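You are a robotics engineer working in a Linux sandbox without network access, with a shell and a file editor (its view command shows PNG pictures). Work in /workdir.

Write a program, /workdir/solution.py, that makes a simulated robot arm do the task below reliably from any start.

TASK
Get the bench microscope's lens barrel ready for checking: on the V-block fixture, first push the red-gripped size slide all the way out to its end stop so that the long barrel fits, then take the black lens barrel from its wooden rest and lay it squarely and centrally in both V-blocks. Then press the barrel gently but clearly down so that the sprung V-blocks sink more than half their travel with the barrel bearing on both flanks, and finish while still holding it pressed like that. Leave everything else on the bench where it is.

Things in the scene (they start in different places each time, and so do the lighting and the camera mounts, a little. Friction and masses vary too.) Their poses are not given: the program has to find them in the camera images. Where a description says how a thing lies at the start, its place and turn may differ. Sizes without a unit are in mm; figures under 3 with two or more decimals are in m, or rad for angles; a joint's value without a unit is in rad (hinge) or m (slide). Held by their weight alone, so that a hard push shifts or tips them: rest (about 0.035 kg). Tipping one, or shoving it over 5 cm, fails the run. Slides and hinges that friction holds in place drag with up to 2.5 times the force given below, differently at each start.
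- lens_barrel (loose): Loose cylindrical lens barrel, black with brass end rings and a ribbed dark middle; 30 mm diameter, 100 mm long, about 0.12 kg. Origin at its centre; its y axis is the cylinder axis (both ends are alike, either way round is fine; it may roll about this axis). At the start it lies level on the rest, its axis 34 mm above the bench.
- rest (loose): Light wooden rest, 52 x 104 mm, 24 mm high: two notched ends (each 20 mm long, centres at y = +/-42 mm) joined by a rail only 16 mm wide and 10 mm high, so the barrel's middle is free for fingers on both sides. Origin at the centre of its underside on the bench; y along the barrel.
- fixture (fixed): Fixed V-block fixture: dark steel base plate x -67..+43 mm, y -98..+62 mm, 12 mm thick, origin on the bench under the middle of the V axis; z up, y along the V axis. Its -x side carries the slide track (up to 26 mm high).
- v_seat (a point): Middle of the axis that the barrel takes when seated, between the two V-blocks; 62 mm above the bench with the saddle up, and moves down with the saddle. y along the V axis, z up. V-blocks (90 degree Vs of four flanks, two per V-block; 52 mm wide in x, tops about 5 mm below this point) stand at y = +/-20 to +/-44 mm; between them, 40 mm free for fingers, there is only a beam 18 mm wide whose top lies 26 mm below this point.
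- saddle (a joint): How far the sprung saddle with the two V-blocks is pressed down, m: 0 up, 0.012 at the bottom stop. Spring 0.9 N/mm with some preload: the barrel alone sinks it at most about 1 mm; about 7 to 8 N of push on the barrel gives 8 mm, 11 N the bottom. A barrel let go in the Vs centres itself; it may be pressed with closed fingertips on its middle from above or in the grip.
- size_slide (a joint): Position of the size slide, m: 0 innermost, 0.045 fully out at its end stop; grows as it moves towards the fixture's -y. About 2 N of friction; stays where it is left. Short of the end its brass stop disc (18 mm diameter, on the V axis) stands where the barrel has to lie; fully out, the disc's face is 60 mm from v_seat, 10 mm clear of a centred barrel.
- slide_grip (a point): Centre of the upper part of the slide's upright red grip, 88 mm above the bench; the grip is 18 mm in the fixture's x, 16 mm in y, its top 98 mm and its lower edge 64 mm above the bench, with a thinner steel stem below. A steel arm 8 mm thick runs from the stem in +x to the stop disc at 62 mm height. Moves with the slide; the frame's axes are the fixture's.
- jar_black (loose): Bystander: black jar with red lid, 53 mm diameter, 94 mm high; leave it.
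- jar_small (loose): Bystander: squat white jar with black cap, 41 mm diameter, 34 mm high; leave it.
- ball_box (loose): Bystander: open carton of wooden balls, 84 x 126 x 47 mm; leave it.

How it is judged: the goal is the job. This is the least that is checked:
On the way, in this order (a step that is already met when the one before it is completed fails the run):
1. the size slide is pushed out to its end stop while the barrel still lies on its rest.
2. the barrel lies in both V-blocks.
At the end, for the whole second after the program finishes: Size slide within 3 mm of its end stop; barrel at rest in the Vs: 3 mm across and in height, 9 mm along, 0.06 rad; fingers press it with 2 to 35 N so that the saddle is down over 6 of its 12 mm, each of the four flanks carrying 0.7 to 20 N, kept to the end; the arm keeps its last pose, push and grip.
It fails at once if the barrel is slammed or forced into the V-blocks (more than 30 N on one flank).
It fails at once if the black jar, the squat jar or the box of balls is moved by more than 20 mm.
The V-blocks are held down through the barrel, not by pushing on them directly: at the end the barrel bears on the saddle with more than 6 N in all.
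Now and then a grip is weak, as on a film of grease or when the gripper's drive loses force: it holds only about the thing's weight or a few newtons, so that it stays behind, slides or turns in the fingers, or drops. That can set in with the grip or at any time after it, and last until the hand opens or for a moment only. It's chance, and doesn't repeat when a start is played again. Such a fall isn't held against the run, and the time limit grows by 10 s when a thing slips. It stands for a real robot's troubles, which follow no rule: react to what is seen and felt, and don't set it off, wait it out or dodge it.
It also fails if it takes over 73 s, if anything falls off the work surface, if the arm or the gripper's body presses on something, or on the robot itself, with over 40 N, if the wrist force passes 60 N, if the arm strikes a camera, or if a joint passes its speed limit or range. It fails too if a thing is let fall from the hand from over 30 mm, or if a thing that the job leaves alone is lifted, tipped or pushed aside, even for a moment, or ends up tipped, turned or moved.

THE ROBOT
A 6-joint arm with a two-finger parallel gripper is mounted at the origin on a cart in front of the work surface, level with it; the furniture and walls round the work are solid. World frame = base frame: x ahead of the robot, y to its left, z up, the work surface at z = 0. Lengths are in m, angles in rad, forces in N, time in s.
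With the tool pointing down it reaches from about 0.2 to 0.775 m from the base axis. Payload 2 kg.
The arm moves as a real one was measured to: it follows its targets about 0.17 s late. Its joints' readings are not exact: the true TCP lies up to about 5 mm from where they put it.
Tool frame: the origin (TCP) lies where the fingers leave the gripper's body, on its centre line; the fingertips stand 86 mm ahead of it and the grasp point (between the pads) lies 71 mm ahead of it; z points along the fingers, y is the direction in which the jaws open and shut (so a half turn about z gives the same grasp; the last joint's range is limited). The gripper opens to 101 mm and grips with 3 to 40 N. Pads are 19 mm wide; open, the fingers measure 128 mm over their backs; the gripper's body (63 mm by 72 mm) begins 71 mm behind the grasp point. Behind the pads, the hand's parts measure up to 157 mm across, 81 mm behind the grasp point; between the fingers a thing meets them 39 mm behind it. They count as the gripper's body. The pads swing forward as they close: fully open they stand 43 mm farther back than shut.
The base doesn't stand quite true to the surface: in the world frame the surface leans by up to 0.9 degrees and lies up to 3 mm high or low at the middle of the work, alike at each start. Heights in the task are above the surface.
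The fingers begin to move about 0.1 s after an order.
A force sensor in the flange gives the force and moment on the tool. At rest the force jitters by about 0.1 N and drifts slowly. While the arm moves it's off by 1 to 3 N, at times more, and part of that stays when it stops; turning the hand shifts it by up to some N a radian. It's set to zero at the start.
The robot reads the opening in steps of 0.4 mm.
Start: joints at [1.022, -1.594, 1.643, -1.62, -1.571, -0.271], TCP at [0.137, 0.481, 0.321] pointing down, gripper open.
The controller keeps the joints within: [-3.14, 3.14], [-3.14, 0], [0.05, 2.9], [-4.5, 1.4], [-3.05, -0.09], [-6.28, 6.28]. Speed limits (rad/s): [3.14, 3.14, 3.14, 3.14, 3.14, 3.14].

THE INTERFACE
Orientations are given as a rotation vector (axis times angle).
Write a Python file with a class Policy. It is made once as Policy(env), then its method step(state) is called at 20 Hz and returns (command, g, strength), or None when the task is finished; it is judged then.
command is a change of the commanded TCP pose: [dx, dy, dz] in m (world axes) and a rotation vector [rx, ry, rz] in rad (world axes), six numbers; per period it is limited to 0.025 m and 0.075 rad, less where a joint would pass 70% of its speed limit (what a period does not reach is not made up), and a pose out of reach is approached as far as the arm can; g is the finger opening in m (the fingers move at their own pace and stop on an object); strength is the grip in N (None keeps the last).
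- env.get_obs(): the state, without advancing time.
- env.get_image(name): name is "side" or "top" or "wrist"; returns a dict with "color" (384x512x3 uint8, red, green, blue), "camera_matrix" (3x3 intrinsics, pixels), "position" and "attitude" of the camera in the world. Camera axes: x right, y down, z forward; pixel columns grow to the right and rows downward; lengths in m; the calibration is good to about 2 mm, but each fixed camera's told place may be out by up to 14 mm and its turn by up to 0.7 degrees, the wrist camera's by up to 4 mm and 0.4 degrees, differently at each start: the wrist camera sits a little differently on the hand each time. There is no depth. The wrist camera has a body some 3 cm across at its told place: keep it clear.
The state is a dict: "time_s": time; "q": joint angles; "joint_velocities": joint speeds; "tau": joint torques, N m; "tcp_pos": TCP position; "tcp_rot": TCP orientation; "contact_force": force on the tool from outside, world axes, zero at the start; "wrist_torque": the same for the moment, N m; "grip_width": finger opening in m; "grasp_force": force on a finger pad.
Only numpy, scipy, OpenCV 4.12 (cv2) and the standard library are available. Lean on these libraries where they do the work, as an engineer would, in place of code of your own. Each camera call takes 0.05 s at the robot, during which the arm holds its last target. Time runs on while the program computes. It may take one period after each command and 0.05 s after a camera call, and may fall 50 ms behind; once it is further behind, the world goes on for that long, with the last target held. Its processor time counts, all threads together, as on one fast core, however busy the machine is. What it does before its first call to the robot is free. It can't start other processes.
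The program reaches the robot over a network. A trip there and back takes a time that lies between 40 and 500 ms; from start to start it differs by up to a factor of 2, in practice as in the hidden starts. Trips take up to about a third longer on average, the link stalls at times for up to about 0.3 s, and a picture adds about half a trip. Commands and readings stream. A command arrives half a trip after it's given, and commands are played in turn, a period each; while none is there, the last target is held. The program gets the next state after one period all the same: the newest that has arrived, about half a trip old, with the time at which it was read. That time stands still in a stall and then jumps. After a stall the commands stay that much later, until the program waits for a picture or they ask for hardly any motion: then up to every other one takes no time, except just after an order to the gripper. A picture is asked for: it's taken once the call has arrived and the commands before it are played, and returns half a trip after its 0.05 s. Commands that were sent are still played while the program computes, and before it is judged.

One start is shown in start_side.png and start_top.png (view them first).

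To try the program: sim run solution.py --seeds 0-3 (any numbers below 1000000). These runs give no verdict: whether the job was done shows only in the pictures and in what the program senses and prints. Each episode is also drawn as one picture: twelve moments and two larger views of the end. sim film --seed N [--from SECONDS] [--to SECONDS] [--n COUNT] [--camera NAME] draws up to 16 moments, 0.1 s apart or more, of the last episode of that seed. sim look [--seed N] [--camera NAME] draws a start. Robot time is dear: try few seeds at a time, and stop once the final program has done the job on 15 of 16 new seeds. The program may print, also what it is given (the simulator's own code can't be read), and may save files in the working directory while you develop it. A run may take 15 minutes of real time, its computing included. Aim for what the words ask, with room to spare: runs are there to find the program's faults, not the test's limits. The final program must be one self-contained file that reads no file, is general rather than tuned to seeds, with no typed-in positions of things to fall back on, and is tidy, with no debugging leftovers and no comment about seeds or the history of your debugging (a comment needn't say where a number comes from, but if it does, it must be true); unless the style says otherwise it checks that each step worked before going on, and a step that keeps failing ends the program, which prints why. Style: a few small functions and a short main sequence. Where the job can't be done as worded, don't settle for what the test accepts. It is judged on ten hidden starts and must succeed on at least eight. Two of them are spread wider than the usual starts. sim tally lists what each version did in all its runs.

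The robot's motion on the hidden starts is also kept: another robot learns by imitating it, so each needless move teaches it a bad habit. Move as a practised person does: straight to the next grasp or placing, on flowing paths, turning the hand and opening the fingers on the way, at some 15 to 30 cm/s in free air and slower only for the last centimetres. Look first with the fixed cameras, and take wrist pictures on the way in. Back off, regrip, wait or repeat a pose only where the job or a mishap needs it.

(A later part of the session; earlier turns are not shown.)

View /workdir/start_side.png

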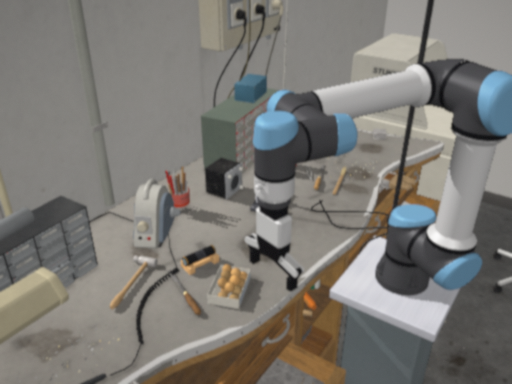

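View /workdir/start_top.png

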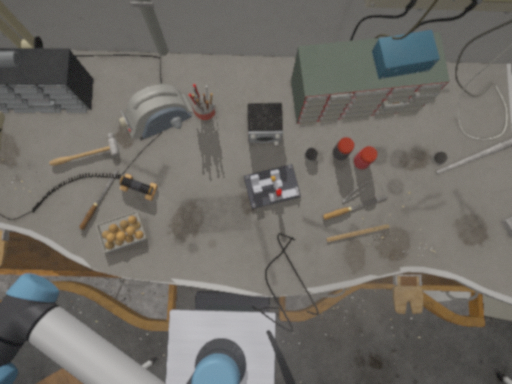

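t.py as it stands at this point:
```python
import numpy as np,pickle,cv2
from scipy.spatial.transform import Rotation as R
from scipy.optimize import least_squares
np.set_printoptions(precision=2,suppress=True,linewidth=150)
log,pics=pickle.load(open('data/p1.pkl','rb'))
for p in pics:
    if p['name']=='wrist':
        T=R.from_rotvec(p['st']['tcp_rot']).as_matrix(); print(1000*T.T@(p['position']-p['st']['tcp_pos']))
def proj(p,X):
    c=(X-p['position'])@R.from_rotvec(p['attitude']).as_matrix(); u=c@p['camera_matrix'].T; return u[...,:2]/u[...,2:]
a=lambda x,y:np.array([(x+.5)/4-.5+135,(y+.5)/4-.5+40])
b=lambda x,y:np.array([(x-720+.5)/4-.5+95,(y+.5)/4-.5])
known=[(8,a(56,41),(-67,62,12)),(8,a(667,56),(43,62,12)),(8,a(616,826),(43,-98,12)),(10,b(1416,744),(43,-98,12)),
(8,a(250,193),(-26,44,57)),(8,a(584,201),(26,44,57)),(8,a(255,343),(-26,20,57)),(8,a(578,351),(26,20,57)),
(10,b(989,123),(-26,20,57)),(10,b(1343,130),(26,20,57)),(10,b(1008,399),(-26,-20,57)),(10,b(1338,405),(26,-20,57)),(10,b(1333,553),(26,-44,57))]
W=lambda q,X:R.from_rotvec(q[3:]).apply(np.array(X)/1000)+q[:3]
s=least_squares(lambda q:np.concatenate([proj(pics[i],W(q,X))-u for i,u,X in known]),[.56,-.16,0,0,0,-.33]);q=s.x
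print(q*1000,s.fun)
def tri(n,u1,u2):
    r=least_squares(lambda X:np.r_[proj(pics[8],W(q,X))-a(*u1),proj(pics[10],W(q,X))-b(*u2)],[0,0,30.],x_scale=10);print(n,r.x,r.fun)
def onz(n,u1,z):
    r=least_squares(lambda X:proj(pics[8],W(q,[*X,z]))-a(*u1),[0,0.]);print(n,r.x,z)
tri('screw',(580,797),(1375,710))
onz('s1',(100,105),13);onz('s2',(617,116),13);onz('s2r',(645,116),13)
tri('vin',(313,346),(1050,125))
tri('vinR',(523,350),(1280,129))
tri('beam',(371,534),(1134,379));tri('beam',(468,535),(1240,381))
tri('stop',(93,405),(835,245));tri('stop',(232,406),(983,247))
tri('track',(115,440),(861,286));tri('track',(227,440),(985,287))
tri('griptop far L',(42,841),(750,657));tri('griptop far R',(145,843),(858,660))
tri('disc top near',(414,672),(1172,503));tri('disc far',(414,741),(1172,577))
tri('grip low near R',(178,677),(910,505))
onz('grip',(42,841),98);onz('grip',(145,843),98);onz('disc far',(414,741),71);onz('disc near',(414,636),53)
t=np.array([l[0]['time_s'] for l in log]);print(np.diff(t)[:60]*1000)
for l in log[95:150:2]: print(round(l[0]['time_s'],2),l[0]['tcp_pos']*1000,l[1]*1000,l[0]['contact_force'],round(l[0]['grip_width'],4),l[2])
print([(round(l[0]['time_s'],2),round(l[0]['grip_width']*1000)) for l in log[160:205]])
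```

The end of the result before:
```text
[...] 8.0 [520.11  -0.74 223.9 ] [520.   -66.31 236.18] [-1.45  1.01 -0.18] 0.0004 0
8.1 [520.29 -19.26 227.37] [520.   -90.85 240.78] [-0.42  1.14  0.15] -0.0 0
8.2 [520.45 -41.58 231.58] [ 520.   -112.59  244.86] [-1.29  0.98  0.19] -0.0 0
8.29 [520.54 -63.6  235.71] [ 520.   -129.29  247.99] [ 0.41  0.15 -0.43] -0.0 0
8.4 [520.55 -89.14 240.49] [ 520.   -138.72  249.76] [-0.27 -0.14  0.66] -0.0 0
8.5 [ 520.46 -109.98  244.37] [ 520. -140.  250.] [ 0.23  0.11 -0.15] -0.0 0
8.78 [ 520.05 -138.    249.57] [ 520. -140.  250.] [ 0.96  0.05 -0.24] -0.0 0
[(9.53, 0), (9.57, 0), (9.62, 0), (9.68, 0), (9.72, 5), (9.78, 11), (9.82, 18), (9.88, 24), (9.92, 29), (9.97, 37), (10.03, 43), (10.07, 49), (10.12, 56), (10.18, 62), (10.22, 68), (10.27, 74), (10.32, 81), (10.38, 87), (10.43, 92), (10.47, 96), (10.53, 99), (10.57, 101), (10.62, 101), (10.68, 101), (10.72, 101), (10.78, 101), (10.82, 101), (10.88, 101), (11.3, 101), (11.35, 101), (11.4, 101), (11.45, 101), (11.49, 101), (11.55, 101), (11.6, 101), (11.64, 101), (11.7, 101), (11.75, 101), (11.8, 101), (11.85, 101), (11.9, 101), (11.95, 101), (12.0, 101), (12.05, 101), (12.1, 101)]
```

```bash
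cd /workdir; cat > vis.py <<'E'
import cv2
import numpy as np
from scipy.ndimage import map_coordinates
from scipy.optimize import least_squares
from scipy.spatial.transform import Rotation

MM = 0.001
GREY, RED, BRASS = range(3)


def turn(pose):
    return Rotation.from_euler("ZX", np.asarray(pose)[..., 3:5])


def shifted(pose, x=0.0, y=0.0, z=0.0):
    return np.r_[pose[:3] + turn(pose).apply([x, y, z]), pose[3:]]


def edge(channel, *corners, pitch=6):
    """Rows (point, tangent, channel) along a polyline in mm. Seen from above, the channel is higher on its left."""
    rows = []
    for a, b in zip(np.array(corners[:-1], float), np.array(corners[1:], float)):
        length = np.linalg.norm(b - a)
        n = int(np.ceil(length / pitch))
        rows += [[*(a + (b - a) * (i + 0.5) / n) * MM, *(b - a) / length, channel] for i in range(n)]
    return rows


def box(channel, x0, x1, y0, y1, z):
    return edge(channel, (x0, y0, z), (x1, y0, z), (x1, y1, z), (x0, y1, z), (x0, y0, z))


def arc(channel, y, sense, radius=15):
    """Edge over the top of a cylinder along y, with the channel higher towards sense * y."""
    return edge(channel, *[(radius * np.sin(a), y, radius * np.cos(a)) for a in sense * np.linspace(-1, 1, 9)])


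def disc(x, y, z, radius):
    return edge(GREY, *[(x + radius * np.cos(a), y + radius * np.sin(a), z) for a in np.linspace(0, 2 * np.pi, 13)])


FIXTURE = np.array(
    edge(GREY, (-67, -95, 11), (-67, 62, 11), (43, 62, 11), (43, -98, 11), (-30, -98, 11), pitch=10)
    + edge(GREY, (-26, 44, 57), (-26, 20, 57), (-17, 20, 57), pitch=4) + edge(GREY, (17, 20, 57), (26, 20, 57), (26, 44, 57), pitch=4)
    + edge(GREY, (-26, -20, 57), (-26, -44, 57), pitch=4) + edge(GREY, (17, -44, 57), (26, -44, 57), (26, -20, 57), pitch=4)
    + edge(GREY, (-9, 16, 36), (-9, -16, 36), pitch=4) + edge(GREY, (9, -16, 36), (9, 16, 36), pitch=4)
    + disc(-58, 53, 15, 5) + disc(34, 53, 15, 5) + disc(34, -89, 15, 5))
BARREL = np.array(
    edge(GREY, (-15, -45, 0), (-15, 45, 0), pitch=4) + edge(GREY, (15, 45, 0), (15, -45, 0), pitch=4)
    + arc(BRASS, 45, 1) + arc(BRASS, 49, -1) + arc(BRASS, -45, -1) + arc(BRASS, -49, 1))
SLIDE = np.array(edge(RED, (-55, -16, 98), (-41, -16, 98), pitch=2) + edge(RED, (-41, 0, 65), (-55, 0, 65), pitch=2)
    + arc(BRASS, 62-62-11, 1, 9))


def fingertips(width):
    x, z = width / MM / 2, -tip(width) / MM
    return np.array(edge(GREY, (-x - 11, 9.5, z), (-x - 4, 9.5, z), pitch=1) + edge(GREY, (-x, 7, z), (-x, -7, z), pitch=2)
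                    + edge(GREY, (x, -7, z), (x, 7, z), pitch=2) + edge(GREY, (x + 4, 9.5, z), (x + 11, 9.5, z), pitch=1))


def tip(width):
    return 0.086 - 0.055 * (np.cos(0.058) - np.sqrt(1 - min(1, (0.058 + width / 0.11)) ** 2))


class View:
    def __init__(self, shot):
        r, g, b = cv2.split(shot["color"].astype(np.float32))
        self.planes = np.stack([(r + g + b) / 3, r - g, g - b])
        self.position = np.array(shot["position"])
        self.rotation = Rotation.from_rotvec(shot["attitude"]).as_matrix()
        self.matrix = np.array(shot["camera_matrix"]) @ self.rotation.T

    def project(self, points, poses):
        poses = np.asarray(poses)
        m = self.matrix @ turn(poses).as_matrix()
        p = points @ m.swapaxes(-1, -2) + ((poses[..., :3] - self.position) @ self.matrix.T)[..., None, :]
        return p[..., :2] / p[..., 2:]

    def sample(self, channel, px, order=1):
        return map_coordinates(self.planes, [np.broadcast_to(channel, px.shape[:-1]), px[..., 1], px[..., 0]], order=order, mode="nearest")

    def score(self, model, poses, reach):
        left = reach * np.cross([0, 0, 1], model[:, 3:6])
        high, low = (self.sample(model[:, 6], self.project(model[:, :3] + s * left, poses), 0) for s in (1, -1))
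        return np.tanh((high - low) / 25).mean(-1)

    def refine(self, model, pose, sigma, reaches=(6, 3, 2), show=None):
        start, sigma = np.array(pose, float), np.array(sigma, float)
        x = np.zeros(5)
        for reach in reaches:
            px = self.project(model[:, :3], start + x * sigma)
            t = self.project(model[:, :3] + MM * model[:, 3:6], start + x * sigma) - px
            normal = np.c_[t[:, 1], -t[:, 0]] / np.linalg.norm(t, axis=1, keepdims=True)
            steps = np.arange(-reach - 1, reach + 1.01, 0.25)
            values = self.sample(model[:, 6], px + steps[:, None, None] * normal)
            rise = values[8:] - values[:-8]
            peak = rise.max(0)
            weight = np.maximum(rise - 0.7 * peak, 0) * (np.abs(np.arange(len(rise))[:, None] - rise.argmax(0)) <= 6) + 1e-9
            found = px + normal * (steps[4:-4] @ weight / weight.sum(0))[:, None]
            seen = peak > 6
            miss = lambda x: ((self.project(model[:, :3], start + x * sigma) - found) * normal).sum(1)
            x = least_squares(lambda x: np.r_[2 * miss(x)[seen], 0.5*x], x, loss="cauchy" if reach<4 else "soft_l1", max_nfev=15).x
        self.last = (found, miss(x), seen)
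        return start + x * sigma, np.mean(seen & (np.abs(miss(x)) < 1))
E
cat > t.py <<'E'
import pickle,time
from vis import *
np.set_printoptions(precision=2,suppress=True,linewidth=170)
log,pics=pickle.load(open('data/p1.pkl','rb'))
def draw(p,v,model,pose,f=4):
    im=cv2.resize(p['color'][...,::-1],None,fx=f,fy=f,interpolation=cv2.INTER_CUBIC)
    px=v.project(model[:,:3],pose)
    for u in px: cv2.circle(im,tuple(((u+.5)*f-.5).round().astype(int)),2,(0,255,0),-1)
    c=(px.mean(0)*f).astype(int); c=np.clip(c,450,[512*f-450,384*f-450]); return im[c[1]-450:c[1]+450,c[0]-400:c[0]+400]
out=[]
for i in (6,7,8,10):
    v=View(pics[i]); t=time.time()
    p,q=v.refine(FIXTURE,[.571,-.1565,0.002,-.348,0],[.02,.02,.008,.1,.005]); print(i,p*1000,q,time.time()-t)
    if i==8: out.append(draw(pics[i],v,FIXTURE,p)); print(v.last[1])
for i in (2,3,4):
    v=View(pics[i]); t=time.time()
    g=np.stack(np.meshgrid(*[np.arange(-.03,.031,.003)]*2,[0],np.arange(-.15,.16,.05),[0]),-1).reshape(-1,5)+[.497,.195,.034,-.1,0]
    s=v.score(BARREL,g,.002); p=g[s.argmax()];print(p*1000,s.max(),time.time()-t)
    p,q=v.refine(BARREL,p,[.02,.02,.008,.1,.02]); print(i,p*1000,q,time.time()-t)
    if i==4: out.append(draw(pics[i],v,BARREL,p)); print(v.last[1])
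for i in (1,3,4,5,8,10):
    v=View(pics[i]); st=pics[i]['st']; Rt=Rotation.from_rotvec(st['tcp_rot']).as_matrix()
    h=np.r_[st['tcp_pos'],np.arctan2(Rt[1,1],Rt[0,1]),0]
    p,q=v.refine(fingertips(st['grip_width']),h,[.004,.004,.004,0,0],(12,4,2)); print(i,st['grip_width'],turn(h).inv().apply(p[:3]-h[:3])*1000,q)
cv2.imwrite('m.png',np.hstack(out))
E
python3 t.py
```

View /workdir/m.png

```text
6 [ 569.69 -157.34    2.43 -345.02    3.22] 0.8088235294117647 0.014114856719970703
7 [ 570.02 -156.99    2.79 -345.53    4.62] 0.8308823529411765 0.015549421310424805
8 [ 570.29 -156.84    2.41 -344.96    2.29] 0.8161764705882353 0.011227607727050781
[-0.7   2.04 -1.03  0.06 -1.1  -1.37  0.05  0.47  0.5   0.52  0.53  0.61  0.56  0.43  0.34  0.39 -1.54 -1.67 -1.76 -1.73 -1.52 -1.48 -1.54 -1.28 -1.2  -1.35 -1.27 -0.68
 -0.64 -0.8  -0.79 -0.67 -0.46 -0.37 -0.65 -0.46 -0.46 -0.17 -0.16 -0.17 -0.08 -0.03 -0.03 -0.23 -0.21 -0.13 -0.1   0.14  0.4   0.36  0.35  0.3   0.22  0.25  0.55  0.52
  0.31 -0.66 -0.58 -0.47  0.   -0.11 -0.23 -0.11 -0.39 -0.33 -0.08 -0.25 -0.26  0.7   0.76  0.99  0.88  0.9  -0.04  0.52  0.44  0.53 -0.04 -0.15 -0.21 -0.05 -0.06 -0.04
  0.1   0.15  0.16 -0.08 -0.09 -0.11 -0.08  0.2  -0.1  -0.12 -0.17 -0.14 -0.12 -0.33 -0.39 -0.2  -0.26 -0.3  -0.52 -0.72 -0.67 -0.15  0.15  0.19  0.33  0.26  0.27  0.03
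  0.23 -0.47 -0.77 -1.28 -1.22 -1.03 -0.65  0.04  0.62  1.25  1.28  1.    0.36  0.87  1.28  1.39  0.98  0.33 -0.05 -0.   -0.13 -0.    0.18  0.22]
10 [ 571.36 -156.37    3.14 -344.84    4.48] 0.6691176470588235 0.012911796569824219
[ 491.  204.   34. -150.    0.] 0.9333855 0.0315699577331543
2 [ 492.06  203.93   35.56 -154.55  -29.6 ] 0.9358974358974359 0.042913198471069336
[ 491.  204.   34. -150.    0.] 0.93469846 0.025310277938842773
3 [ 492.66  204.9    38.58 -157.53    4.4 ] 0.8461538461538461 0.03838944435119629
[ 491.  204.   34. -150.    0.] 0.8464613 0.023635387420654297
4 [ 492.65  203.72   34.93 -154.79  -26.73] 0.7051282051282052 0.03696799278259277
[ 0.25  0.21  0.23  0.26  0.14 -0.03 -0.03 -0.51 -0.62  0.05  0.15  0.06 -0.03 -0.21  0.01  0.19  0.18  0.2   0.18 -0.1  -0.08 -0.13 -0.09  0.35  0.37  0.08  0.35 -1.05
 -1.25  0.04 -1.11 -1.43 -1.29 -1.3  -1.57 -1.88 -1.15 -1.81 -1.78  0.19  0.31  0.38  0.29  0.31  0.43  0.46 -1.35 -1.23 -1.14 -1.33 -1.17 -1.19 -1.39 -1.47  0.06 -0.2
 -0.14 -0.28 -0.48 -0.2  -0.19 -0.02 -0.6  -1.09 -0.96 -1.14 -1.25 -1.08 -0.98 -0.49 -0.35 -0.12 -0.16 -0.14 -0.23 -0.15 -0.11 -0.43]
1 0.10084800000000001 [ 0.83 -0.62  2.87] 0.9642857142857143
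3 0.10084800000000001 [ 0.89 -0.83  2.97] 0.9285714285714286
4 0.059974 [ 0.81 -0.36  3.13] 1.0
5 0.030178 [ 0.77 -0.11  2.69] 0.75
8 0.10084800000000001 [ 0.89 -0.85  2.96] 0.8214285714285714
10 0.10084800000000001 [ 0.88 -0.84  2.93] 0.8928571428571429
```

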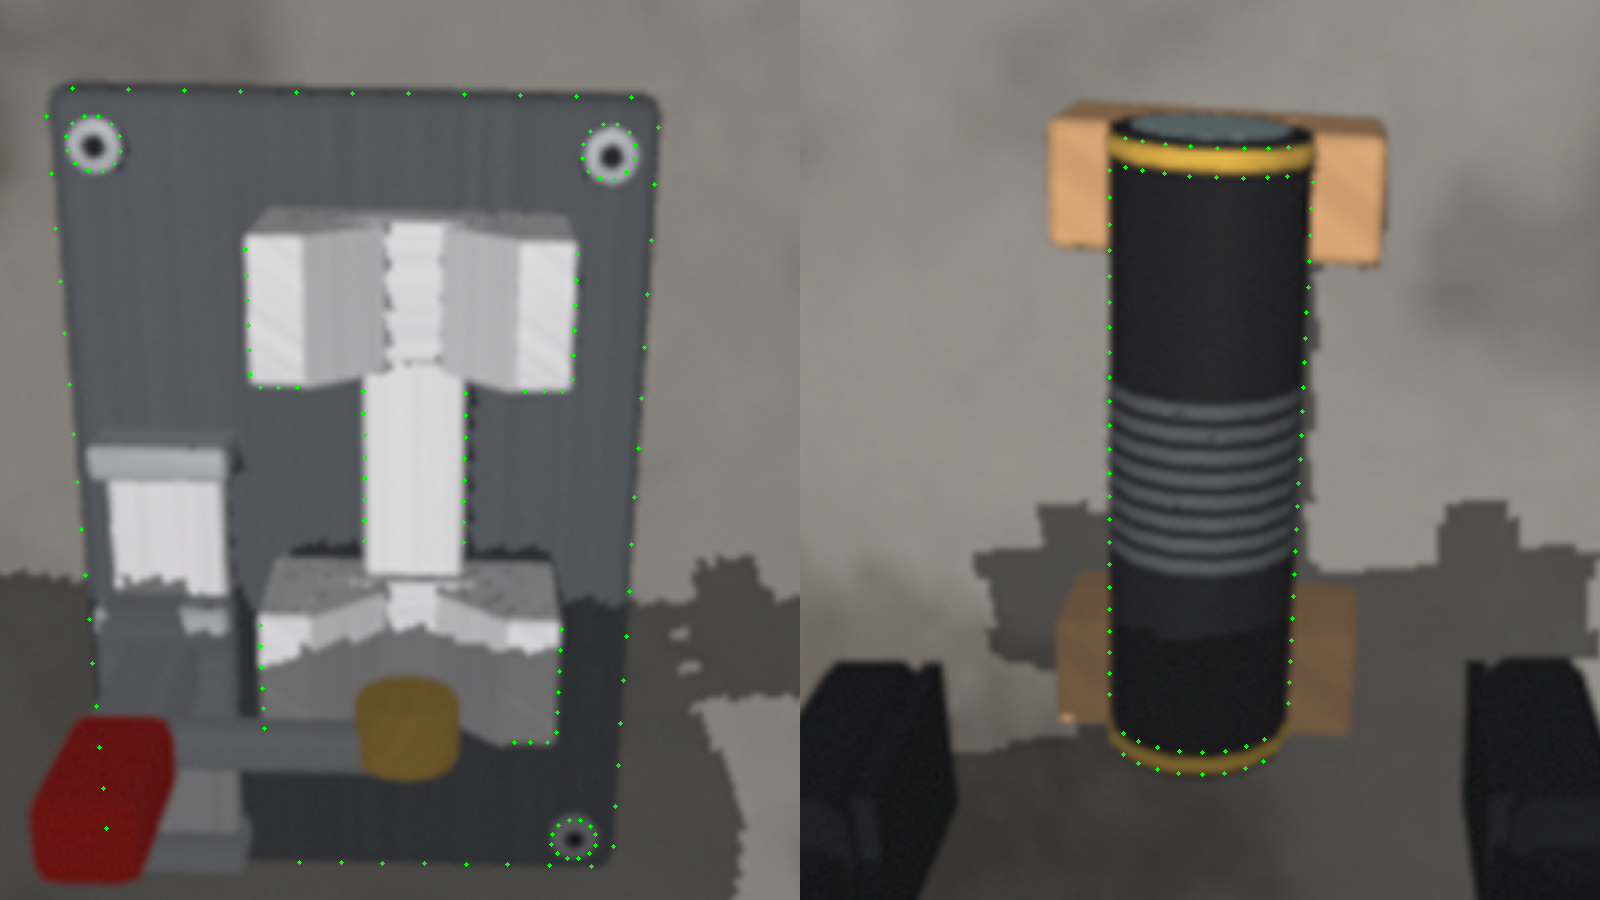

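```bash
cd /workdir; cat > t2.py <<'E'
import pickle,time
from vis import *
np.set_printoptions(precision=2,suppress=True,linewidth=170)
log,pics=pickle.load(open('data/p1.pkl','rb'))
# profile along barrel top
for i in (3,4):
  v=View(pics[i])
  sil=BARREL[:46]
  p,q=v.refine(sil,[.4926,.204,.036,-.155,0],[.02,.0001,.008,.1,.0001]); print(p*1000,q,v.last[1])
  for z in (.034,.036,.038):
    p[2]=z
    y=np.arange(-60,60,.1); P=np.c_[0*y,y,0*y+15]*MM
    for ch,th in((BRASS,None),(GREY,None)):
        a=v.sample(ch,v.project(P,p)); d=np.gradient(a); 
        from scipy.signal import find_peaks
        k=find_peaks(np.abs(np.convolve(d,np.ones(7)/7,'same')),height=.8,distance=10)[0]; print(i,z,ch,y[k])
for i in (7,8,10):
  v=View(pics[i]); p,q=v.refine(FIXTURE,[.571,-.1565,0.002,-.348,0],[.02,.02,.008,.1,.005])
  for c in ((-58,53),(34,53),(34,-89)):
    m=np.array(disc(*c,15,5)); r,q=v.refine(m,p,[.01,.01,0,0,0]); print(i,c,turn(p).inv().apply(r[:3]-p[:3])*1000,v.last[1].mean())
  for n,m in (('topfar',edge(RED,(-54,-50,98),(-42,-50,98),pitch=1)),('lownear',edge(RED,(-42,-34,64),(-54,-34,64),pitch=1)),('discfar',arc(BRASS,-45,1,9)),('plate',edge(GREY,(-60,62,0),(40,62,0))),('plate far',edge(GREY,(40,-98,11),(-30,-98,11)))):
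    m=np.array(m); 
    if n=='discfar': m[:,2]+=.062
    r,q=v.refine(m,p,[0,.01,0,0,0]); print(i,n,turn(p).inv().apply(r[:3]-p[:3])*1000,q)
E
python3 t2.py; for s in $(seq 6 45); do sim look --seed $s --camera top >/dev/null; done; ls pics | wc -l
```

```text
[ 492.69  204.     40.18 -157.29    0.  ] 0.8260869565217391 [ 0.23  0.2   0.19  0.14 -0.02  0.05  0.04 -0.32 -0.34 -0.23 -0.1  -0.13 -0.24 -0.29 -0.15  0.18  0.11  0.06  0.01 -0.01 -0.01  0.21  0.18  1.38  1.21  1.    1.31  0.58
 -0.3  -0.74  0.17 -0.56 -0.75 -1.23 -0.39 -0.93 -1.24 -0.06 -0.92 -1.11  0.32  0.69  0.72  1.03 -0.04  1.02]
3 0.034 2 [-49.9 -46.3  45.6  49.   52.4]
3 0.034 0 [-49.  -46.3 -14.8 -12.4 -10.8  -9.1  -7.5  -5.2  -3.6  -2.   -0.4   1.9   3.5   5.1   6.7   8.9  10.5  12.7  46.1  48.9  50.4  53.1]
3 0.036 2 [-48.9 -45.4  46.3  49.2  52.6]
3 0.036 0 [-48.1 -45.4 -14.2 -11.8 -10.1  -8.5  -6.9  -4.6  -3.   -1.4   0.2   2.5   4.    5.6   7.2   9.4  11.   13.2  46.3  49.1  50.6  53.3]
3 0.038 2 [-48.  -44.5  46.6  49.4  52.8]
3 0.038 0 [-47.2 -44.5 -38.5 -13.5 -11.1  -9.5  -7.9  -6.3  -4.   -2.4  -0.8   0.8   3.    4.6   6.2   7.7   9.9  11.4  13.7  46.6  49.4  50.8  53.5]
[ 492.65  204.     34.43 -157.3     0.  ] 0.782608695652174 [ 0.11  0.1   0.13  0.12  0.   -0.13 -0.17  0.05 -0.01  0.01  0.02 -0.14 -0.25 -0.33 -0.    0.17  0.19  0.2   0.21 -0.1  -0.06 -0.1  -0.04  0.46  0.46  0.14  0.44 -0.98
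 -1.3  -0.09 -1.13 -1.39 -1.19 -1.29 -1.47 -1.9  -1.2  -1.8  -1.88  0.02  0.23  0.18  0.24  0.03  0.22  0.29]
4 0.034 2 [-50.  -47.   45.7  49.   53.5  54.7]
4 0.034 0 [-50.  -47.  -26.2 -14.7 -12.6 -11.2  -8.8  -7.4  -5.5  -4.1  -1.7  -0.4   1.6   3.    5.3   6.6   8.6  10.2  12.2  45.8  48.9  50.1  54.3]
4 0.036 2 [-48.8 -45.8  46.1  49.3  53.7  54.9]
4 0.036 0 [-48.8 -45.9 -25.2 -13.8 -11.8 -10.4  -7.9  -6.6  -4.7  -3.3  -0.9   0.4   2.3   3.7   6.    7.3   9.3  10.9  12.9  46.1  49.2  50.4  54.6]
4 0.038 2 [-47.6 -44.7  46.4  49.6  54.   55.2]
4 0.038 0 [-47.  -44.7 -24.2 -12.9 -10.9  -9.5  -7.1  -5.8  -3.9  -2.5  -0.1   1.2   3.1   4.4   6.7   8.   10.   11.6  13.5  46.4  49.5  50.8  54.8]
7 (-58, 53) [ 0.1  -0.68  0.  ] -0.1364565026007469
7 (34, 53) [ 0.55 -1.01  0.  ] 0.03347494614972552
7 (34, -89) [ 0.26  0.2  -0.  ] 0.17524672693871488
7 topfar [0. 0. 0.] 0.0
7 lownear [ 0.8  -2.23  0.01] 1.0
7 discfar [-0.25  0.7  -0.  ] 1.0
7 plate [ 0.05 -0.14  0.  ] 1.0
7 plate far [ 0.01 -0.02  0.  ] 1.0
8 (-58, 53) [-0.   -0.32  0.  ] -0.1169122319116095
8 (34, 53) [ 0.55 -0.73  0.  ] -0.0458686184407178
8 (34, -89) [-0.04  0.93 -0.  ] 0.46152215570856187
8 topfar [-0.57  1.58 -0.  ] 1.0
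8 lownear [ 0.87 -2.42  0.01] 0.9166666666666666
8 discfar [-0.23  0.63 -0.  ] 1.0
8 plate [-0.1   0.27 -0.  ] 1.0
8 plate far [-0.03  0.08 -0.  ] 1.0
10 (-58, 53) [0. 0. 0.] -0.1502582370631789
10 (34, 53) [ 2.23 -5.09  0.02] -0.5925770668393765
10 (34, -89) [ 0.04  0.15 -0.  ] 0.010806502264319158
10 topfar [-0.45  1.25 -0.01] 1.0
10 lownear [ 0.59 -1.64  0.01] 0.8333333333333334
10 discfar [-0.25  0.71 -0.  ] 1.0
10 plate [0. 0. 0.] 0.0
10 plate far [ 0.04 -0.11  0.  ] 1.0
49
```

```bash
cd /workdir; python3 - <<'E'
import re
s=open('vis.py').read()
a=s.index('FIXTURE ='); b=s.index('def fingertips')
s=s[:a]+'''FIXTURE = np.array(
    edge(GREY, (-67, -10, 11), (-67, 62, 11), pitch=10) + edge(GREY, (-67, 62, 0), (43, 62, 0), pitch=10)
    + edge(GREY, (43, 62, 11), (43, -98, 11), (-30, -98, 11), pitch=10)
    + edge(GREY, (-26, 44, 57), (-26, 20, 57), (-17, 20, 57)) + edge(GREY, (17, 20, 57), (26, 20, 57), (26, 44, 57))
    + edge(GREY, (-26, -20, 57), (-26, -44, 57)) + edge(GREY, (17, -44, 57), (26, -44, 57), (26, -20, 57))
    + edge(GREY, (-9, 16, 36), (-9, -16, 36)) + edge(GREY, (9, -16, 36), (9, 16, 36))
    + disc(-58, 52.5, 15, 5) + disc(34, 52.5, 15, 5) + disc(34, -88.5, 15, 5))
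BARREL = np.array(
    edge(GREY, (-15, -45, 0), (-15, 45, 0)) + edge(GREY, (15, 45, 0), (15, -45, 0))
    + arc(BRASS, 46, 1) + arc(BRASS, 49, -1) + arc(BRASS, -46, -1) + arc(BRASS, -49, 1))


'''+s[b:]
s=s.replace('pitch=6','pitch=4').replace("np.linspace(0, 2 * np.pi, 13)","np.linspace(0, 2 * np.pi, 9)")
s=s.replace('left = reach * np.cross','left = np.cross').replace('for s in (1, -1))','for s in (0.0015, -reach))')
s+='''
    def ground(self, px, z):
        rays = np.c_[px, np.ones(len(px))] @ np.linalg.inv(self.matrix).T
        return self.position + rays * ((z - self.position[2]) / rays[:, 2:])


def spread(centres, *axes):
    grid = np.stack(np.meshgrid(*axes), -1).reshape(-1, 5)
    return (np.atleast_2d(centres)[:, None] + grid).reshape(-1, 5)
'''
open('vis.py','w').write(s)
E
cat > t3.py <<'E'
import pickle,time,glob
from vis import *
np.set_printoptions(precision=2,suppress=True,linewidth=170)
top=pickle.load(open('data/p0_top.pkl','rb'))
def inreach(p): 
    r=np.hypot(p[:,0],p[:,1]); return p[(r>.25)&(r<.8)&(p[:,0]>.15)]
def second(g,s):
    far=np.linalg.norm(g[:,:2]-g[s.argmax(),:2],axis=1)>.06; return s[far].max()
tiles=[]
for i in list(range(1,7))+list(range(9,49))+[0]:
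    img=cv2.imread(f'pics/look_{i}.png' if i else 'start_top.png'); v=View({**top,'color':img[...,::-1]})
    t=time.time()
    red=v.planes[RED]>0.9*v.planes[GREY]+10
    c=cv2.connectedComponentsWithStats(red.astype(np.uint8))[3][1:]
    c=inreach(v.ground(c,.09))
    g=spread(np.c_[c[:,:2],np.zeros((len(c),3))],0,0,0,np.radians(np.arange(-180,180,8)),0)
    g=np.vstack([np.c_[g[:,:3]+turn(g).apply([.048,y,0]),g[:,3:]] for y in np.arange(.023,.069,.0075)])
    s=v.score(FIXTURE[::2],g,.006); f=g[s.argmax()]; s2=second(g,s);s1=s.max()
    g=spread(f,*[np.arange(-.006,.007,.002)]*2,0,np.radians(np.arange(-6,7,2)),0); s=v.score(FIXTURE,g,.005); f=g[s.argmax()]
    print(i,len(c),f*[1000,1000,0,57.3,0],'%.2f %.2f %.2f %.2f'%(s1,s.max(),s2,time.time()-t),end='  ');t=time.time()
    xy=spread(np.zeros(5),np.arange(.15,.8,.006),np.arange(-.8,.8,.006),.034,0,0); xy=inreach(xy)
    dark=cv2.dilate(v.planes[GREY],np.ones((3,3)))
    px=v.project(xy[:,:3],np.zeros(5)); gr=map_coordinates(dark,px.T[::-1],order=0,cval=255)
    xy=xy[gr<.62*np.median(gr[gr<255])]
    g=spread(xy,0,0,0,np.radians(np.arange(-90,90,12)),0)
    s=v.score(BARREL[::3],g,.008); s2=second(g,s);s1=s.max()
    b=g[s.argmax()]
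    g=spread(b,*[np.arange(-.006,.007,.002)]*2,0,np.radians(np.arange(-8,9,2)),0); s=v.score(BARREL,g,.005); b=g[s.argmax()]
    print(len(xy),b*[1000,1000,0,57.3,0],'%.2f %.2f %.2f %.2f'%(s1,s.max(),s2,time.time()-t))
    for m,p in((FIXTURE,f),(BARREL,b)):
        im=cv2.resize(img,None,fx=2,fy=2); px=v.project(m[::2,:3],p)*2+.5
        for u in px: im[int(u[1]+.5),int(u[0]+.5)]=(0,255,0)
        c=px.mean(0).astype(int); tiles.append(cv2.getRectSubPix(im,(150,150),tuple(map(float,c))))
tiles+= [tiles[0]*0]*(100-len(tiles))
cv2.imwrite('m.png',np.vstack([np.hstack(tiles[i:i+10]) for i in range(0,100,10)]))
E
python3 t3.py
```

View /workdir/m.png

```text
1 6 [ 573.35 -159.19    0.    -20.      0.  ] 0.58 0.60 0.22 0.03  830 [502. 202.   0.  -8.   0.] 0.76 0.83 0.60 0.06
2 6 [494.88 -86.97   0.    20.     0.  ] 0.53 0.56 0.23 0.02  1070 [464. 190.   0.  20.   0.] 0.78 0.78 0.63 0.07
3 6 [543.   -22.18   0.   -14.     0.  ] 0.51 0.65 0.24 0.02  1428 [490. 310.   0. -16.   0.] 0.72 0.77 0.65 0.09
4 6 [479.76 -69.28   0.     4.     0.  ] 0.58 0.66 0.18 0.02  1155 [530. 128.   0. -48.   0.] 0.71 0.80 0.54 0.07
5 4 [554.49 -81.42   0.   -16.     0.  ] 0.47 0.58 0.18 0.01  1350 [426. 216.   0.  -2.   0.] 0.79 0.86 0.59 0.08
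6 5 [ 575.02 -110.39    0.     -8.      0.  ] 0.56 0.68 0.18 0.01  1756 [470. 222.   0. -42.   0.] 0.77 0.77 0.56 0.11
9 5 [ 481.21 -121.17    0.     -6.      0.  ] 0.49 0.64 0.17 0.01  1767 [536. 274.   0.  14.   0.] 0.67 0.71 0.61 0.11
10 6 [647.02  50.67   0.   -10.     0.  ] 0.49 0.60 0.19 0.02  1599 [528. 288.   0.  28.   0.] 0.77 0.77 0.59 0.09
11 4 [549.41  -4.81   0.    12.     0.  ] 0.65 0.71 0.20 0.01  1491 [648. 108.   0. -20.   0.] 0.76 0.81 0.56 0.09
12 6 [520.25 -62.73   0.    10.     0.  ] 0.64 0.66 0.24 0.02  1537 [600. 222.   0.  42.   0.] 0.80 0.76 0.64 0.09
13 6 [493.68  -5.22   0.   -12.     0.  ] 0.53 0.62 0.19 0.02  792 [606. 136.   0.  34.   0.] 0.59 0.83 0.52 0.05
14 8 [ 521.39 -158.66    0.    -20.      0.  ] 0.55 0.59 0.21 0.02  1205 [484. 226.   0. -30.   0.] 0.83 0.80 0.58 0.07
15 7 [574.74  68.81   0.   -14.     0.  ] 0.49 0.62 0.17 0.02  1232 [552. 264.   0. -22.   0.] 0.80 0.78 0.59 0.07
16 9 [ 530.75 -118.2     0.     -8.      0.  ] 0.41 0.52 0.21 0.02  860 [492. 146.   0. -40.   0.] 0.73 0.72 0.62 0.05
17 6 [492.94 -14.35   0.    14.     0.  ] 0.50 0.69 0.20 0.02  1444 [598. 238.   0.  28.   0.] 0.82 0.87 0.62 0.08
18 4 [623.32   6.64   0.   -18.     0.  ] 0.49 0.61 0.16 0.01  1403 [536. 266.   0.  -8.   0.] 0.73 0.74 0.58 0.08
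19 6 [ 480.31 -129.6     0.     -6.      0.  ] 0.61 0.74 0.23 0.02  1775 [648.  94.   0.  14.   0.] 0.88 0.79 0.62 0.11
20 3 [ 576.64 -115.69    0.     -4.      0.  ] 0.51 0.57 0.18 0.01  915 [602. 256.   0.   6.   0.] 0.66 0.71 0.62 0.06
21 6 [570.76 -11.52   0.   -16.     0.  ] 0.43 0.62 0.20 0.02  1159 [598. 212.   0.  -8.   0.] 0.72 0.76 0.61 0.07
22 4 [524.3   -4.53   0.   -18.     0.  ] 0.46 0.62 0.16 0.01  970 [482. 280.   0.  10.   0.] 0.62 0.69 0.56 0.06
23 6 [ 530.33 -129.76    0.      2.      0.  ] 0.50 0.57 0.19 0.02  1542 [504. 196.   0.  34.   0.] 0.74 0.75 0.56 0.09
24 3 [584.67 -82.61   0.   -18.     0.  ] 0.51 0.65 0.21 0.01  1146 [ 250. -598.    0.   -4.    0.] 0.62 0.59 0.61 0.07
25 3 [ 560.01 -148.59    0.      4.      0.  ] 0.53 0.68 0.18 0.01  1502 [430. 126.   0.  10.   0.] 0.63 0.77 0.62 0.09
26 3 [633.05  24.03   0.   -18.     0.  ] 0.49 0.62 0.21 0.01  1242 [602. 270.   0.  -6.   0.] 0.77 0.76 0.63 0.07
27 5 [ 599.89 -143.96    0.      0.      0.  ] 0.38 0.66 0.22 0.01  2085 [596. 246.   0. -40.   0.] 0.68 0.76 0.61 0.13
28 13 [ 534.   -100.87    0.     -6.      0.  ] 0.50 0.57 0.28 0.03  1215 [ 276. -596.    0.   -6.    0.] 0.62 0.57 0.57 0.07
29 5 [481.68 -87.27   0.    10.     0.  ] 0.50 0.64 0.27 0.01  1012 [510. 292.   0. -18.   0.] 0.79 0.74 0.61 0.06
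30 4 [609.24  -4.71   0.    -8.     0.  ] 0.43 0.63 0.21 0.01  1388 [534. 304.   0. -14.   0.] 0.73 0.72 0.62 0.08
31 8 [ 600.07 -143.55    0.    -16.      0.  ] 0.49 0.62 0.22 0.02  1323 [432. 132.   0.  26.   0.] 0.67 0.71 0.61 0.08
32 3 [459.26 -93.06   0.   -10.     0.  ] 0.57 0.66 0.16 0.01  858 [356. 250.   0.  32.   0.] 0.78 0.84 0.57 0.05
33 7 [ 535.47 -152.66    0.      4.      0.  ] 0.60 0.71 0.22 0.02  1581 [624. 218.   0.  -8.   0.] 0.63 0.65 0.61 0.09
34 8 [579.2 -94.6   0.    0.    0. ] 0.42 0.60 0.23 0.02  1768 [586. 274.   0.  -6.   0.] 0.66 0.75 0.61 0.10
35 5 [596.01  37.31   0.    -8.     0.  ] 0.43 0.59 0.16 0.01  1904 [434. 160.   0.  -2.   0.] 0.67 0.75 0.59 0.11
36 5 [ 496.94 -165.38    0.    -10.      0.  ] 0.50 0.60 0.20 0.01  1468 [488. 142.   0. -18.   0.] 0.71 0.73 0.65 0.09
37 4 [562.05 -98.79   0.     8.     0.  ] 0.50 0.57 0.24 0.01  1136 [434. 194.   0.  46.   0.] 0.65 0.72 0.59 0.07
38 13 [ 577.11 -173.44    0.     18.      0.  ] 0.50 0.67 0.21 0.03  811 [218. 368.   0. -26.   0.] 0.63 0.58 0.63 0.05
39 3 [ 522.92 -168.5     0.     -6.      0.  ] 0.53 0.64 0.19 0.01  1278 [518.  98.   0.  -8.   0.] 0.65 0.74 0.64 0.07
40 5 [ 597.59 -182.49    0.      8.      0.  ] 0.53 0.69 0.19 0.01  1406 [498. 210.   0. -26.   0.] 0.83 0.81 0.58 0.08
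41 3 [534.08 -97.04   0.     0.     0.  ] 0.47 0.59 0.17 0.01  1287 [548.  76.   0.   0.   0.] 0.82 0.77 0.60 0.08
42 3 [539.43 -33.41   0.    -8.     0.  ] 0.48 0.67 0.18 0.01  1526 [606. 208.   0. -32.   0.] 0.80 0.80 0.61 0.09
43 4 [521.7  -78.33   0.   -26.     0.  ] 0.49 0.60 0.15 0.01  1013 [638. 124.   0. -44.   0.] 0.80 0.77 0.58 0.06
44 3 [ 511.67 -100.59    0.     12.      0.  ] 0.59 0.66 0.14 0.01  720 [600.  98.   0. -14.   0.] 0.64 0.66 0.55 0.04
45 12 [ 503.   -119.05    0.      4.      0.  ] 0.53 0.56 0.23 0.03  956 [ 202. -650.    0.  -22.    0.] 0.58 0.54 0.58 0.06
46 4 [ 614.51 -127.53    0.     14.      0.  ] 0.58 0.65 0.17 0.01  1484 [648. 130.   0. -42.   0.] 0.84 0.79 0.60 0.09
47 3 [450.49 -94.53   0.    18.     0.  ] 0.58 0.75 0.19 0.01  1301 [378. 320.   0.  16.   0.] 0.64 0.67 0.59 0.08
48 5 [446.65 -34.36   0.    14.     0.  ] 0.50 0.57 0.22 0.01  1279 [538. 116.   0. -28.   0.] 0.72 0.75 0.57 0.08
0 7 [570.78 -98.64   0.    14.     0.  ] 0.49 0.58 0.22 0.02  906 [560. 294.   0. -20.   0.] 0.67 0.70 0.56 0.05
```

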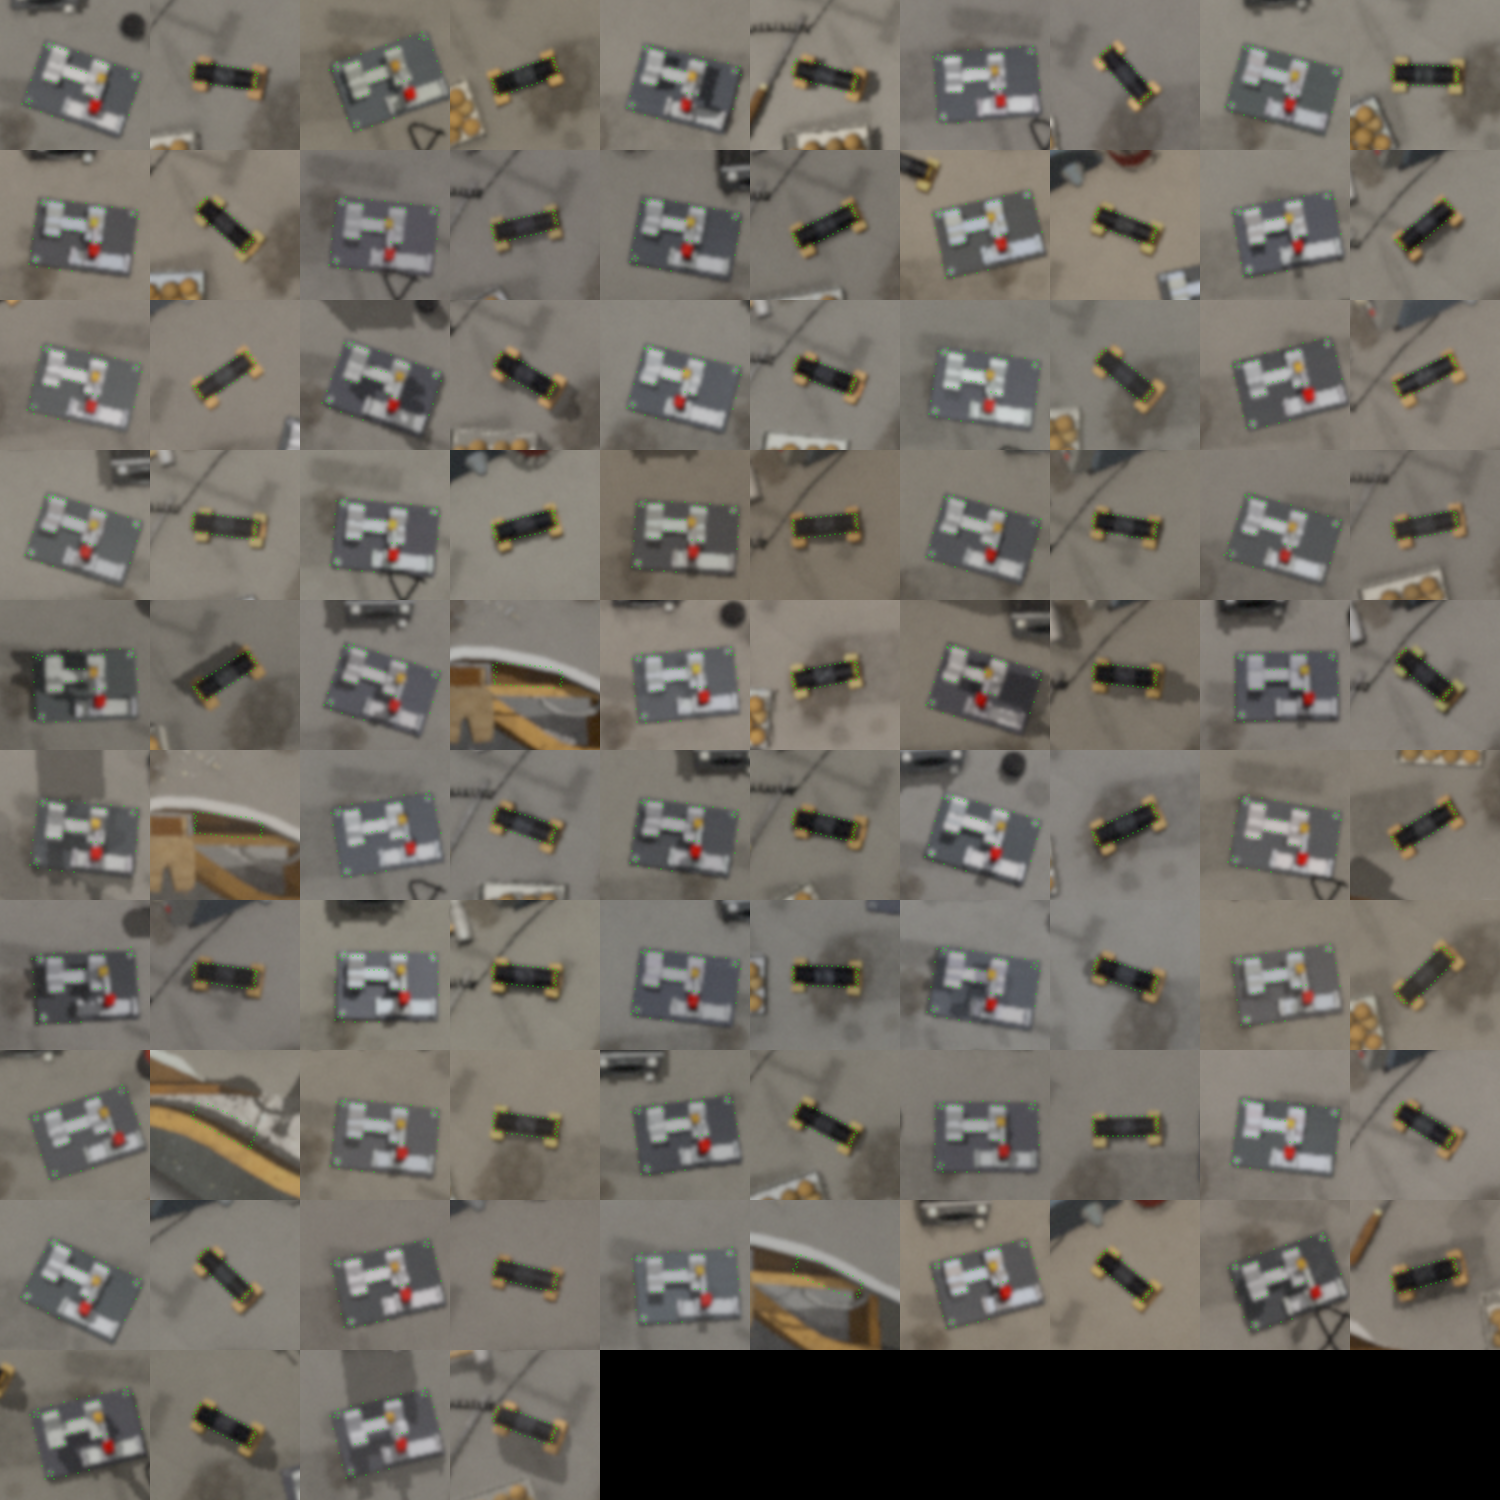

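```bash
cd /workdir; python3 - <<'E'
s=open('vis.py').read()
s=s.replace('''def fingertips''','''def parts(*groups):
    return np.array([[*row, i] for i, rows in enumerate(groups) for row in rows])
FIXTURE=parts(FIXTURE)
SIDES=[edge(GREY, (-15, -45, 0), (-15, 45, 0)), edge(GREY, (15, 45, 0), (15, -45, 0))]
BARREL=parts(*SIDES,arc(BRASS, 46, 1) + arc(BRASS, 49, -1), arc(BRASS, -46, -1) + arc(BRASS, -49, 1))
def end(s): return edge(RED,(-24*s,50*s,-10),(-24*s,34*s,-10),(-18*s,34*s,-10))+edge(RED,(18*s,34*s,-10),(24*s,34*s,-10),(24*s,50*s,-10))
ONREST=parts(*SIDES,*[edge(RED,*[(x*sx,y*sy,-10) for x,y in [(17,50),(17,34),(25,34),(25,50)][::sx*sy]]) for sx in (1,-1) for sy in (1,-1)])
def fingertips''')
s=s.replace("        return np.tanh((high - low) / 25).mean(-1)","""        fit = np.tanh((high - low) / 25)
        fit = np.stack([fit[..., model[:, 7] == part].mean(-1) for part in np.unique(model[:, 7])])
        return (fit.mean(0) + fit.min(0)) / 2""")
open('vis.py','w').write(s)
s=open('t3.py').read()
s=s.replace("s=v.score(BARREL[::3],g,.008)","s=v.score(M[::2],g,.008)").replace("s=v.score(BARREL,g","s=v.score(M,g").replace("top=pickle","import sys;M=eval(sys.argv[1]);top=pickle")
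s=s.replace("print(i,len(c),f*[1000,1000,0,57.3,0],'%.2f %.2f %.2f %.2f'%(s1,s.max(),s2,time.time()-t),end='  ')","print(i,end=' ')")
open('t3.py','w').write(s)
E
python3 t3.py BARREL > a.txt; python3 t3.py ONREST > b.txt; paste a.txt b.txt
```

```text
1 830 [502. 202.   0.  -8.   0.] 0.61 0.72 0.42 0.07	1 830 [502. 198.   0. -10.   0.] 0.49 0.63 0.18 0.09
2 1070 [464. 190.   0.  20.   0.] 0.73 0.72 0.31 0.09	2 1070 [464. 194.   0.  20.   0.] 0.57 0.56 0.19 0.09
3 1428 [490. 310.   0. -16.   0.] 0.53 0.60 0.37 0.13	3 1428 [490. 308.   0. -14.   0.] 0.47 0.59 0.23 0.12
4 1155 [530. 126.   0. -52.   0.] 0.51 0.65 0.40 0.10	4 1155 [532. 128.   0. -48.   0.] 0.53 0.58 0.17 0.09
5 1350 [426. 216.   0.  -2.   0.] 0.76 0.78 0.45 0.11	5 1350 [426. 218.   0.  -2.   0.] 0.36 0.36 0.19 0.12
6 1756 [470. 224.   0. -44.   0.] 0.60 0.58 0.44 0.15	6 1756 [470. 224.   0. -42.   0.] 0.28 0.30 0.27 0.14
9 1767 [538. 274.   0.  14.   0.] 0.59 0.58 0.31 0.15	9 1767 [536. 274.   0.  12.   0.] 0.25 0.33 0.18 0.13
10 1599 [528. 286.   0.  24.   0.] 0.76 0.69 0.37 0.13	10 1599 [528. 288.   0.  28.   0.] 0.46 0.48 0.22 0.12
11 1491 [648. 108.   0. -20.   0.] 0.60 0.67 0.45 0.12	11 1491 [ 286. -646.    0.    8.    0.] 0.28 0.26 0.25 0.12
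12 1537 [600. 222.   0.  46.   0.] 0.61 0.64 0.31 0.12	12 1537 [600. 222.   0.  42.   0.] 0.63 0.56 0.19 0.12
13 792 [604. 136.   0.  46.   0.] 0.44 0.52 0.40 0.06	13 792 [606. 136.   0.  36.   0.] 0.27 0.54 0.20 0.06
14 1205 [484. 226.   0. -30.   0.] 0.68 0.70 0.40 0.09	14 1205 [484. 224.   0. -30.   0.] 0.70 0.66 0.20 0.10
15 1232 [552. 264.   0. -22.   0.] 0.53 0.58 0.44 0.10	15 1232 [552. 260.   0. -20.   0.] 0.57 0.56 0.21 0.09
16 860 [492. 146.   0. -42.   0.] 0.58 0.58 0.34 0.07	16 860 [490. 144.   0. -38.   0.] 0.51 0.56 0.21 0.07
17 1444 [598. 238.   0.  28.   0.] 0.75 0.80 0.41 0.11	17 1444 [600. 238.   0.  28.   0.] 0.57 0.47 0.24 0.12
18 1403 [536. 266.   0.  -8.   0.] 0.57 0.60 0.35 0.12	18 1403 [536. 262.   0.  -8.   0.] 0.29 0.29 0.19 0.11
19 1775 [648.  94.   0.  16.   0.] 0.78 0.73 0.42 0.15	19 1775 [650.  92.   0.  16.   0.] 0.48 0.48 0.22 0.13
20 915 [604. 256.   0.   0.   0.] 0.53 0.63 0.27 0.07	20 915 [604. 260.   0.   6.   0.] 0.52 0.56 0.21 0.08
21 1159 [602. 212.   0. -12.   0.] 0.53 0.55 0.35 0.09	21 1159 [600. 214.   0. -10.   0.] 0.43 0.50 0.21 0.09
22 970 [ 212.   -722.      0.    -86.01    0.  ] 0.43 0.40 0.41 0.08	22 970 [484. 276.   0.  12.   0.] 0.39 0.59 0.23 0.08
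23 1542 [504. 196.   0.  36.   0.] 0.66 0.70 0.34 0.12	23 1542 [504. 194.   0.  34.   0.] 0.38 0.43 0.20 0.12
24 1146 [470. 242.   0.  -8.   0.] 0.39 0.57 0.31 0.09	24 1146 [472. 242.   0. -10.   0.] 0.39 0.56 0.23 0.09
25 1502 [432. 128.   0.  12.   0.] 0.55 0.69 0.49 0.11	25 1502 [432. 126.   0.  10.   0.] 0.26 0.25 0.26 0.13
26 1242 [602. 270.   0.  -6.   0.] 0.66 0.63 0.31 0.09	26 1242 [602. 268.   0.  -6.   0.] 0.58 0.53 0.23 0.10
27 2085 [596. 246.   0. -40.   0.] 0.46 0.64 0.40 0.15	27 2085 [258. 448.   0.   0.   0.] 0.25 0.23 0.20 0.17
28 1215 [430. 156.   0.  10.   0.] 0.48 0.54 0.31 0.09	28 1215 [432. 158.   0.  10.   0.] 0.46 0.48 0.21 0.10
29 1012 [512. 292.   0. -22.   0.] 0.66 0.58 0.42 0.08	29 1012 [512. 294.   0. -20.   0.] 0.58 0.56 0.23 0.08
30 1388 [536. 302.   0. -16.   0.] 0.53 0.55 0.34 0.10	30 1388 [534. 300.   0. -12.   0.] 0.45 0.52 0.17 0.11
31 1323 [432. 130.   0.  28.   0.] 0.58 0.66 0.37 0.10	31 1323 [434. 130.   0.  24.   0.] 0.38 0.53 0.21 0.10
32 858 [356. 250.   0.  32.   0.] 0.75 0.75 0.42 0.06	32 858 [356. 252.   0.  32.   0.] 0.61 0.62 0.22 0.07
33 1581 [626. 218.   0.  -2.   0.] 0.38 0.41 0.35 0.12	33 1581 [626. 216.   0.  -8.   0.] 0.55 0.51 0.21 0.13
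34 1768 [582. 274.   0. -10.   0.] 0.49 0.46 0.34 0.14	34 1768 [586. 276.   0.  -6.   0.] 0.46 0.50 0.21 0.13
35 1904 [434. 160.   0.  -2.   0.] 0.57 0.62 0.35 0.13	35 1904 [436. 162.   0.  -4.   0.] 0.33 0.41 0.21 0.13
36 1468 [488. 142.   0. -18.   0.] 0.66 0.56 0.36 0.11	36 1468 [490. 140.   0. -20.   0.] 0.54 0.56 0.22 0.12
37 1136 [434. 194.   0.  44.   0.] 0.50 0.60 0.30 0.08	37 1136 [436. 192.   0.  44.   0.] 0.45 0.41 0.22 0.09
38 811 [ 194.   -716.      0.    -88.01    0.  ] 0.43 0.43 0.31 0.06	38 811 [500. 172.   0.   6.   0.] 0.45 0.51 0.25 0.07
39 1278 [520.  96.   0.  -6.   0.] 0.40 0.58 0.39 0.09	39 1278 [260. 468.   0.   2.   0.] 0.24 0.28 0.22 0.10
40 1406 [498. 210.   0. -26.   0.] 0.59 0.67 0.43 0.11	40 1406 [500. 212.   0. -28.   0.] 0.44 0.44 0.21 0.11
41 1287 [546.  76.   0.   6.   0.] 0.69 0.63 0.32 0.09	41 1287 [546.  76.   0.   2.   0.] 0.38 0.36 0.20 0.10
42 1526 [606. 208.   0. -32.   0.] 0.59 0.66 0.46 0.11	42 1526 [604. 206.   0. -32.   0.] 0.55 0.54 0.21 0.12
43 1013 [636. 124.   0. -42.   0.] 0.62 0.61 0.30 0.07	43 1013 [636. 122.   0. -44.   0.] 0.60 0.57 0.21 0.08
44 720 [598. 100.   0. -22.   0.] 0.48 0.42 0.38 0.05	44 720 [600.  96.   0. -12.   0.] 0.47 0.53 0.17 0.05
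45 956 [556. 218.   0.  34.   0.] 0.41 0.51 0.34 0.07	45 956 [ 216. -610.    0.   -4.    0.] 0.21 0.20 0.16 0.07
46 1484 [648. 130.   0. -42.   0.] 0.65 0.64 0.42 0.11	46 1484 [648. 130.   0. -40.   0.] 0.44 0.43 0.29 0.11
47 1301 [376. 318.   0.  12.   0.] 0.32 0.48 0.32 0.10	47 1301 [378. 316.   0.  16.   0.] 0.61 0.55 0.21 0.10
48 1279 [538. 116.   0. -26.   0.] 0.51 0.60 0.26 0.09	48 1279 [538. 114.   0. -28.   0.] 0.43 0.50 0.20 0.10
0 906 [560. 294.   0. -24.   0.] 0.37 0.56 0.26 0.07	0 906 [560. 290.   0. -20.   0.] 0.55 0.54 0.20 0.07
```

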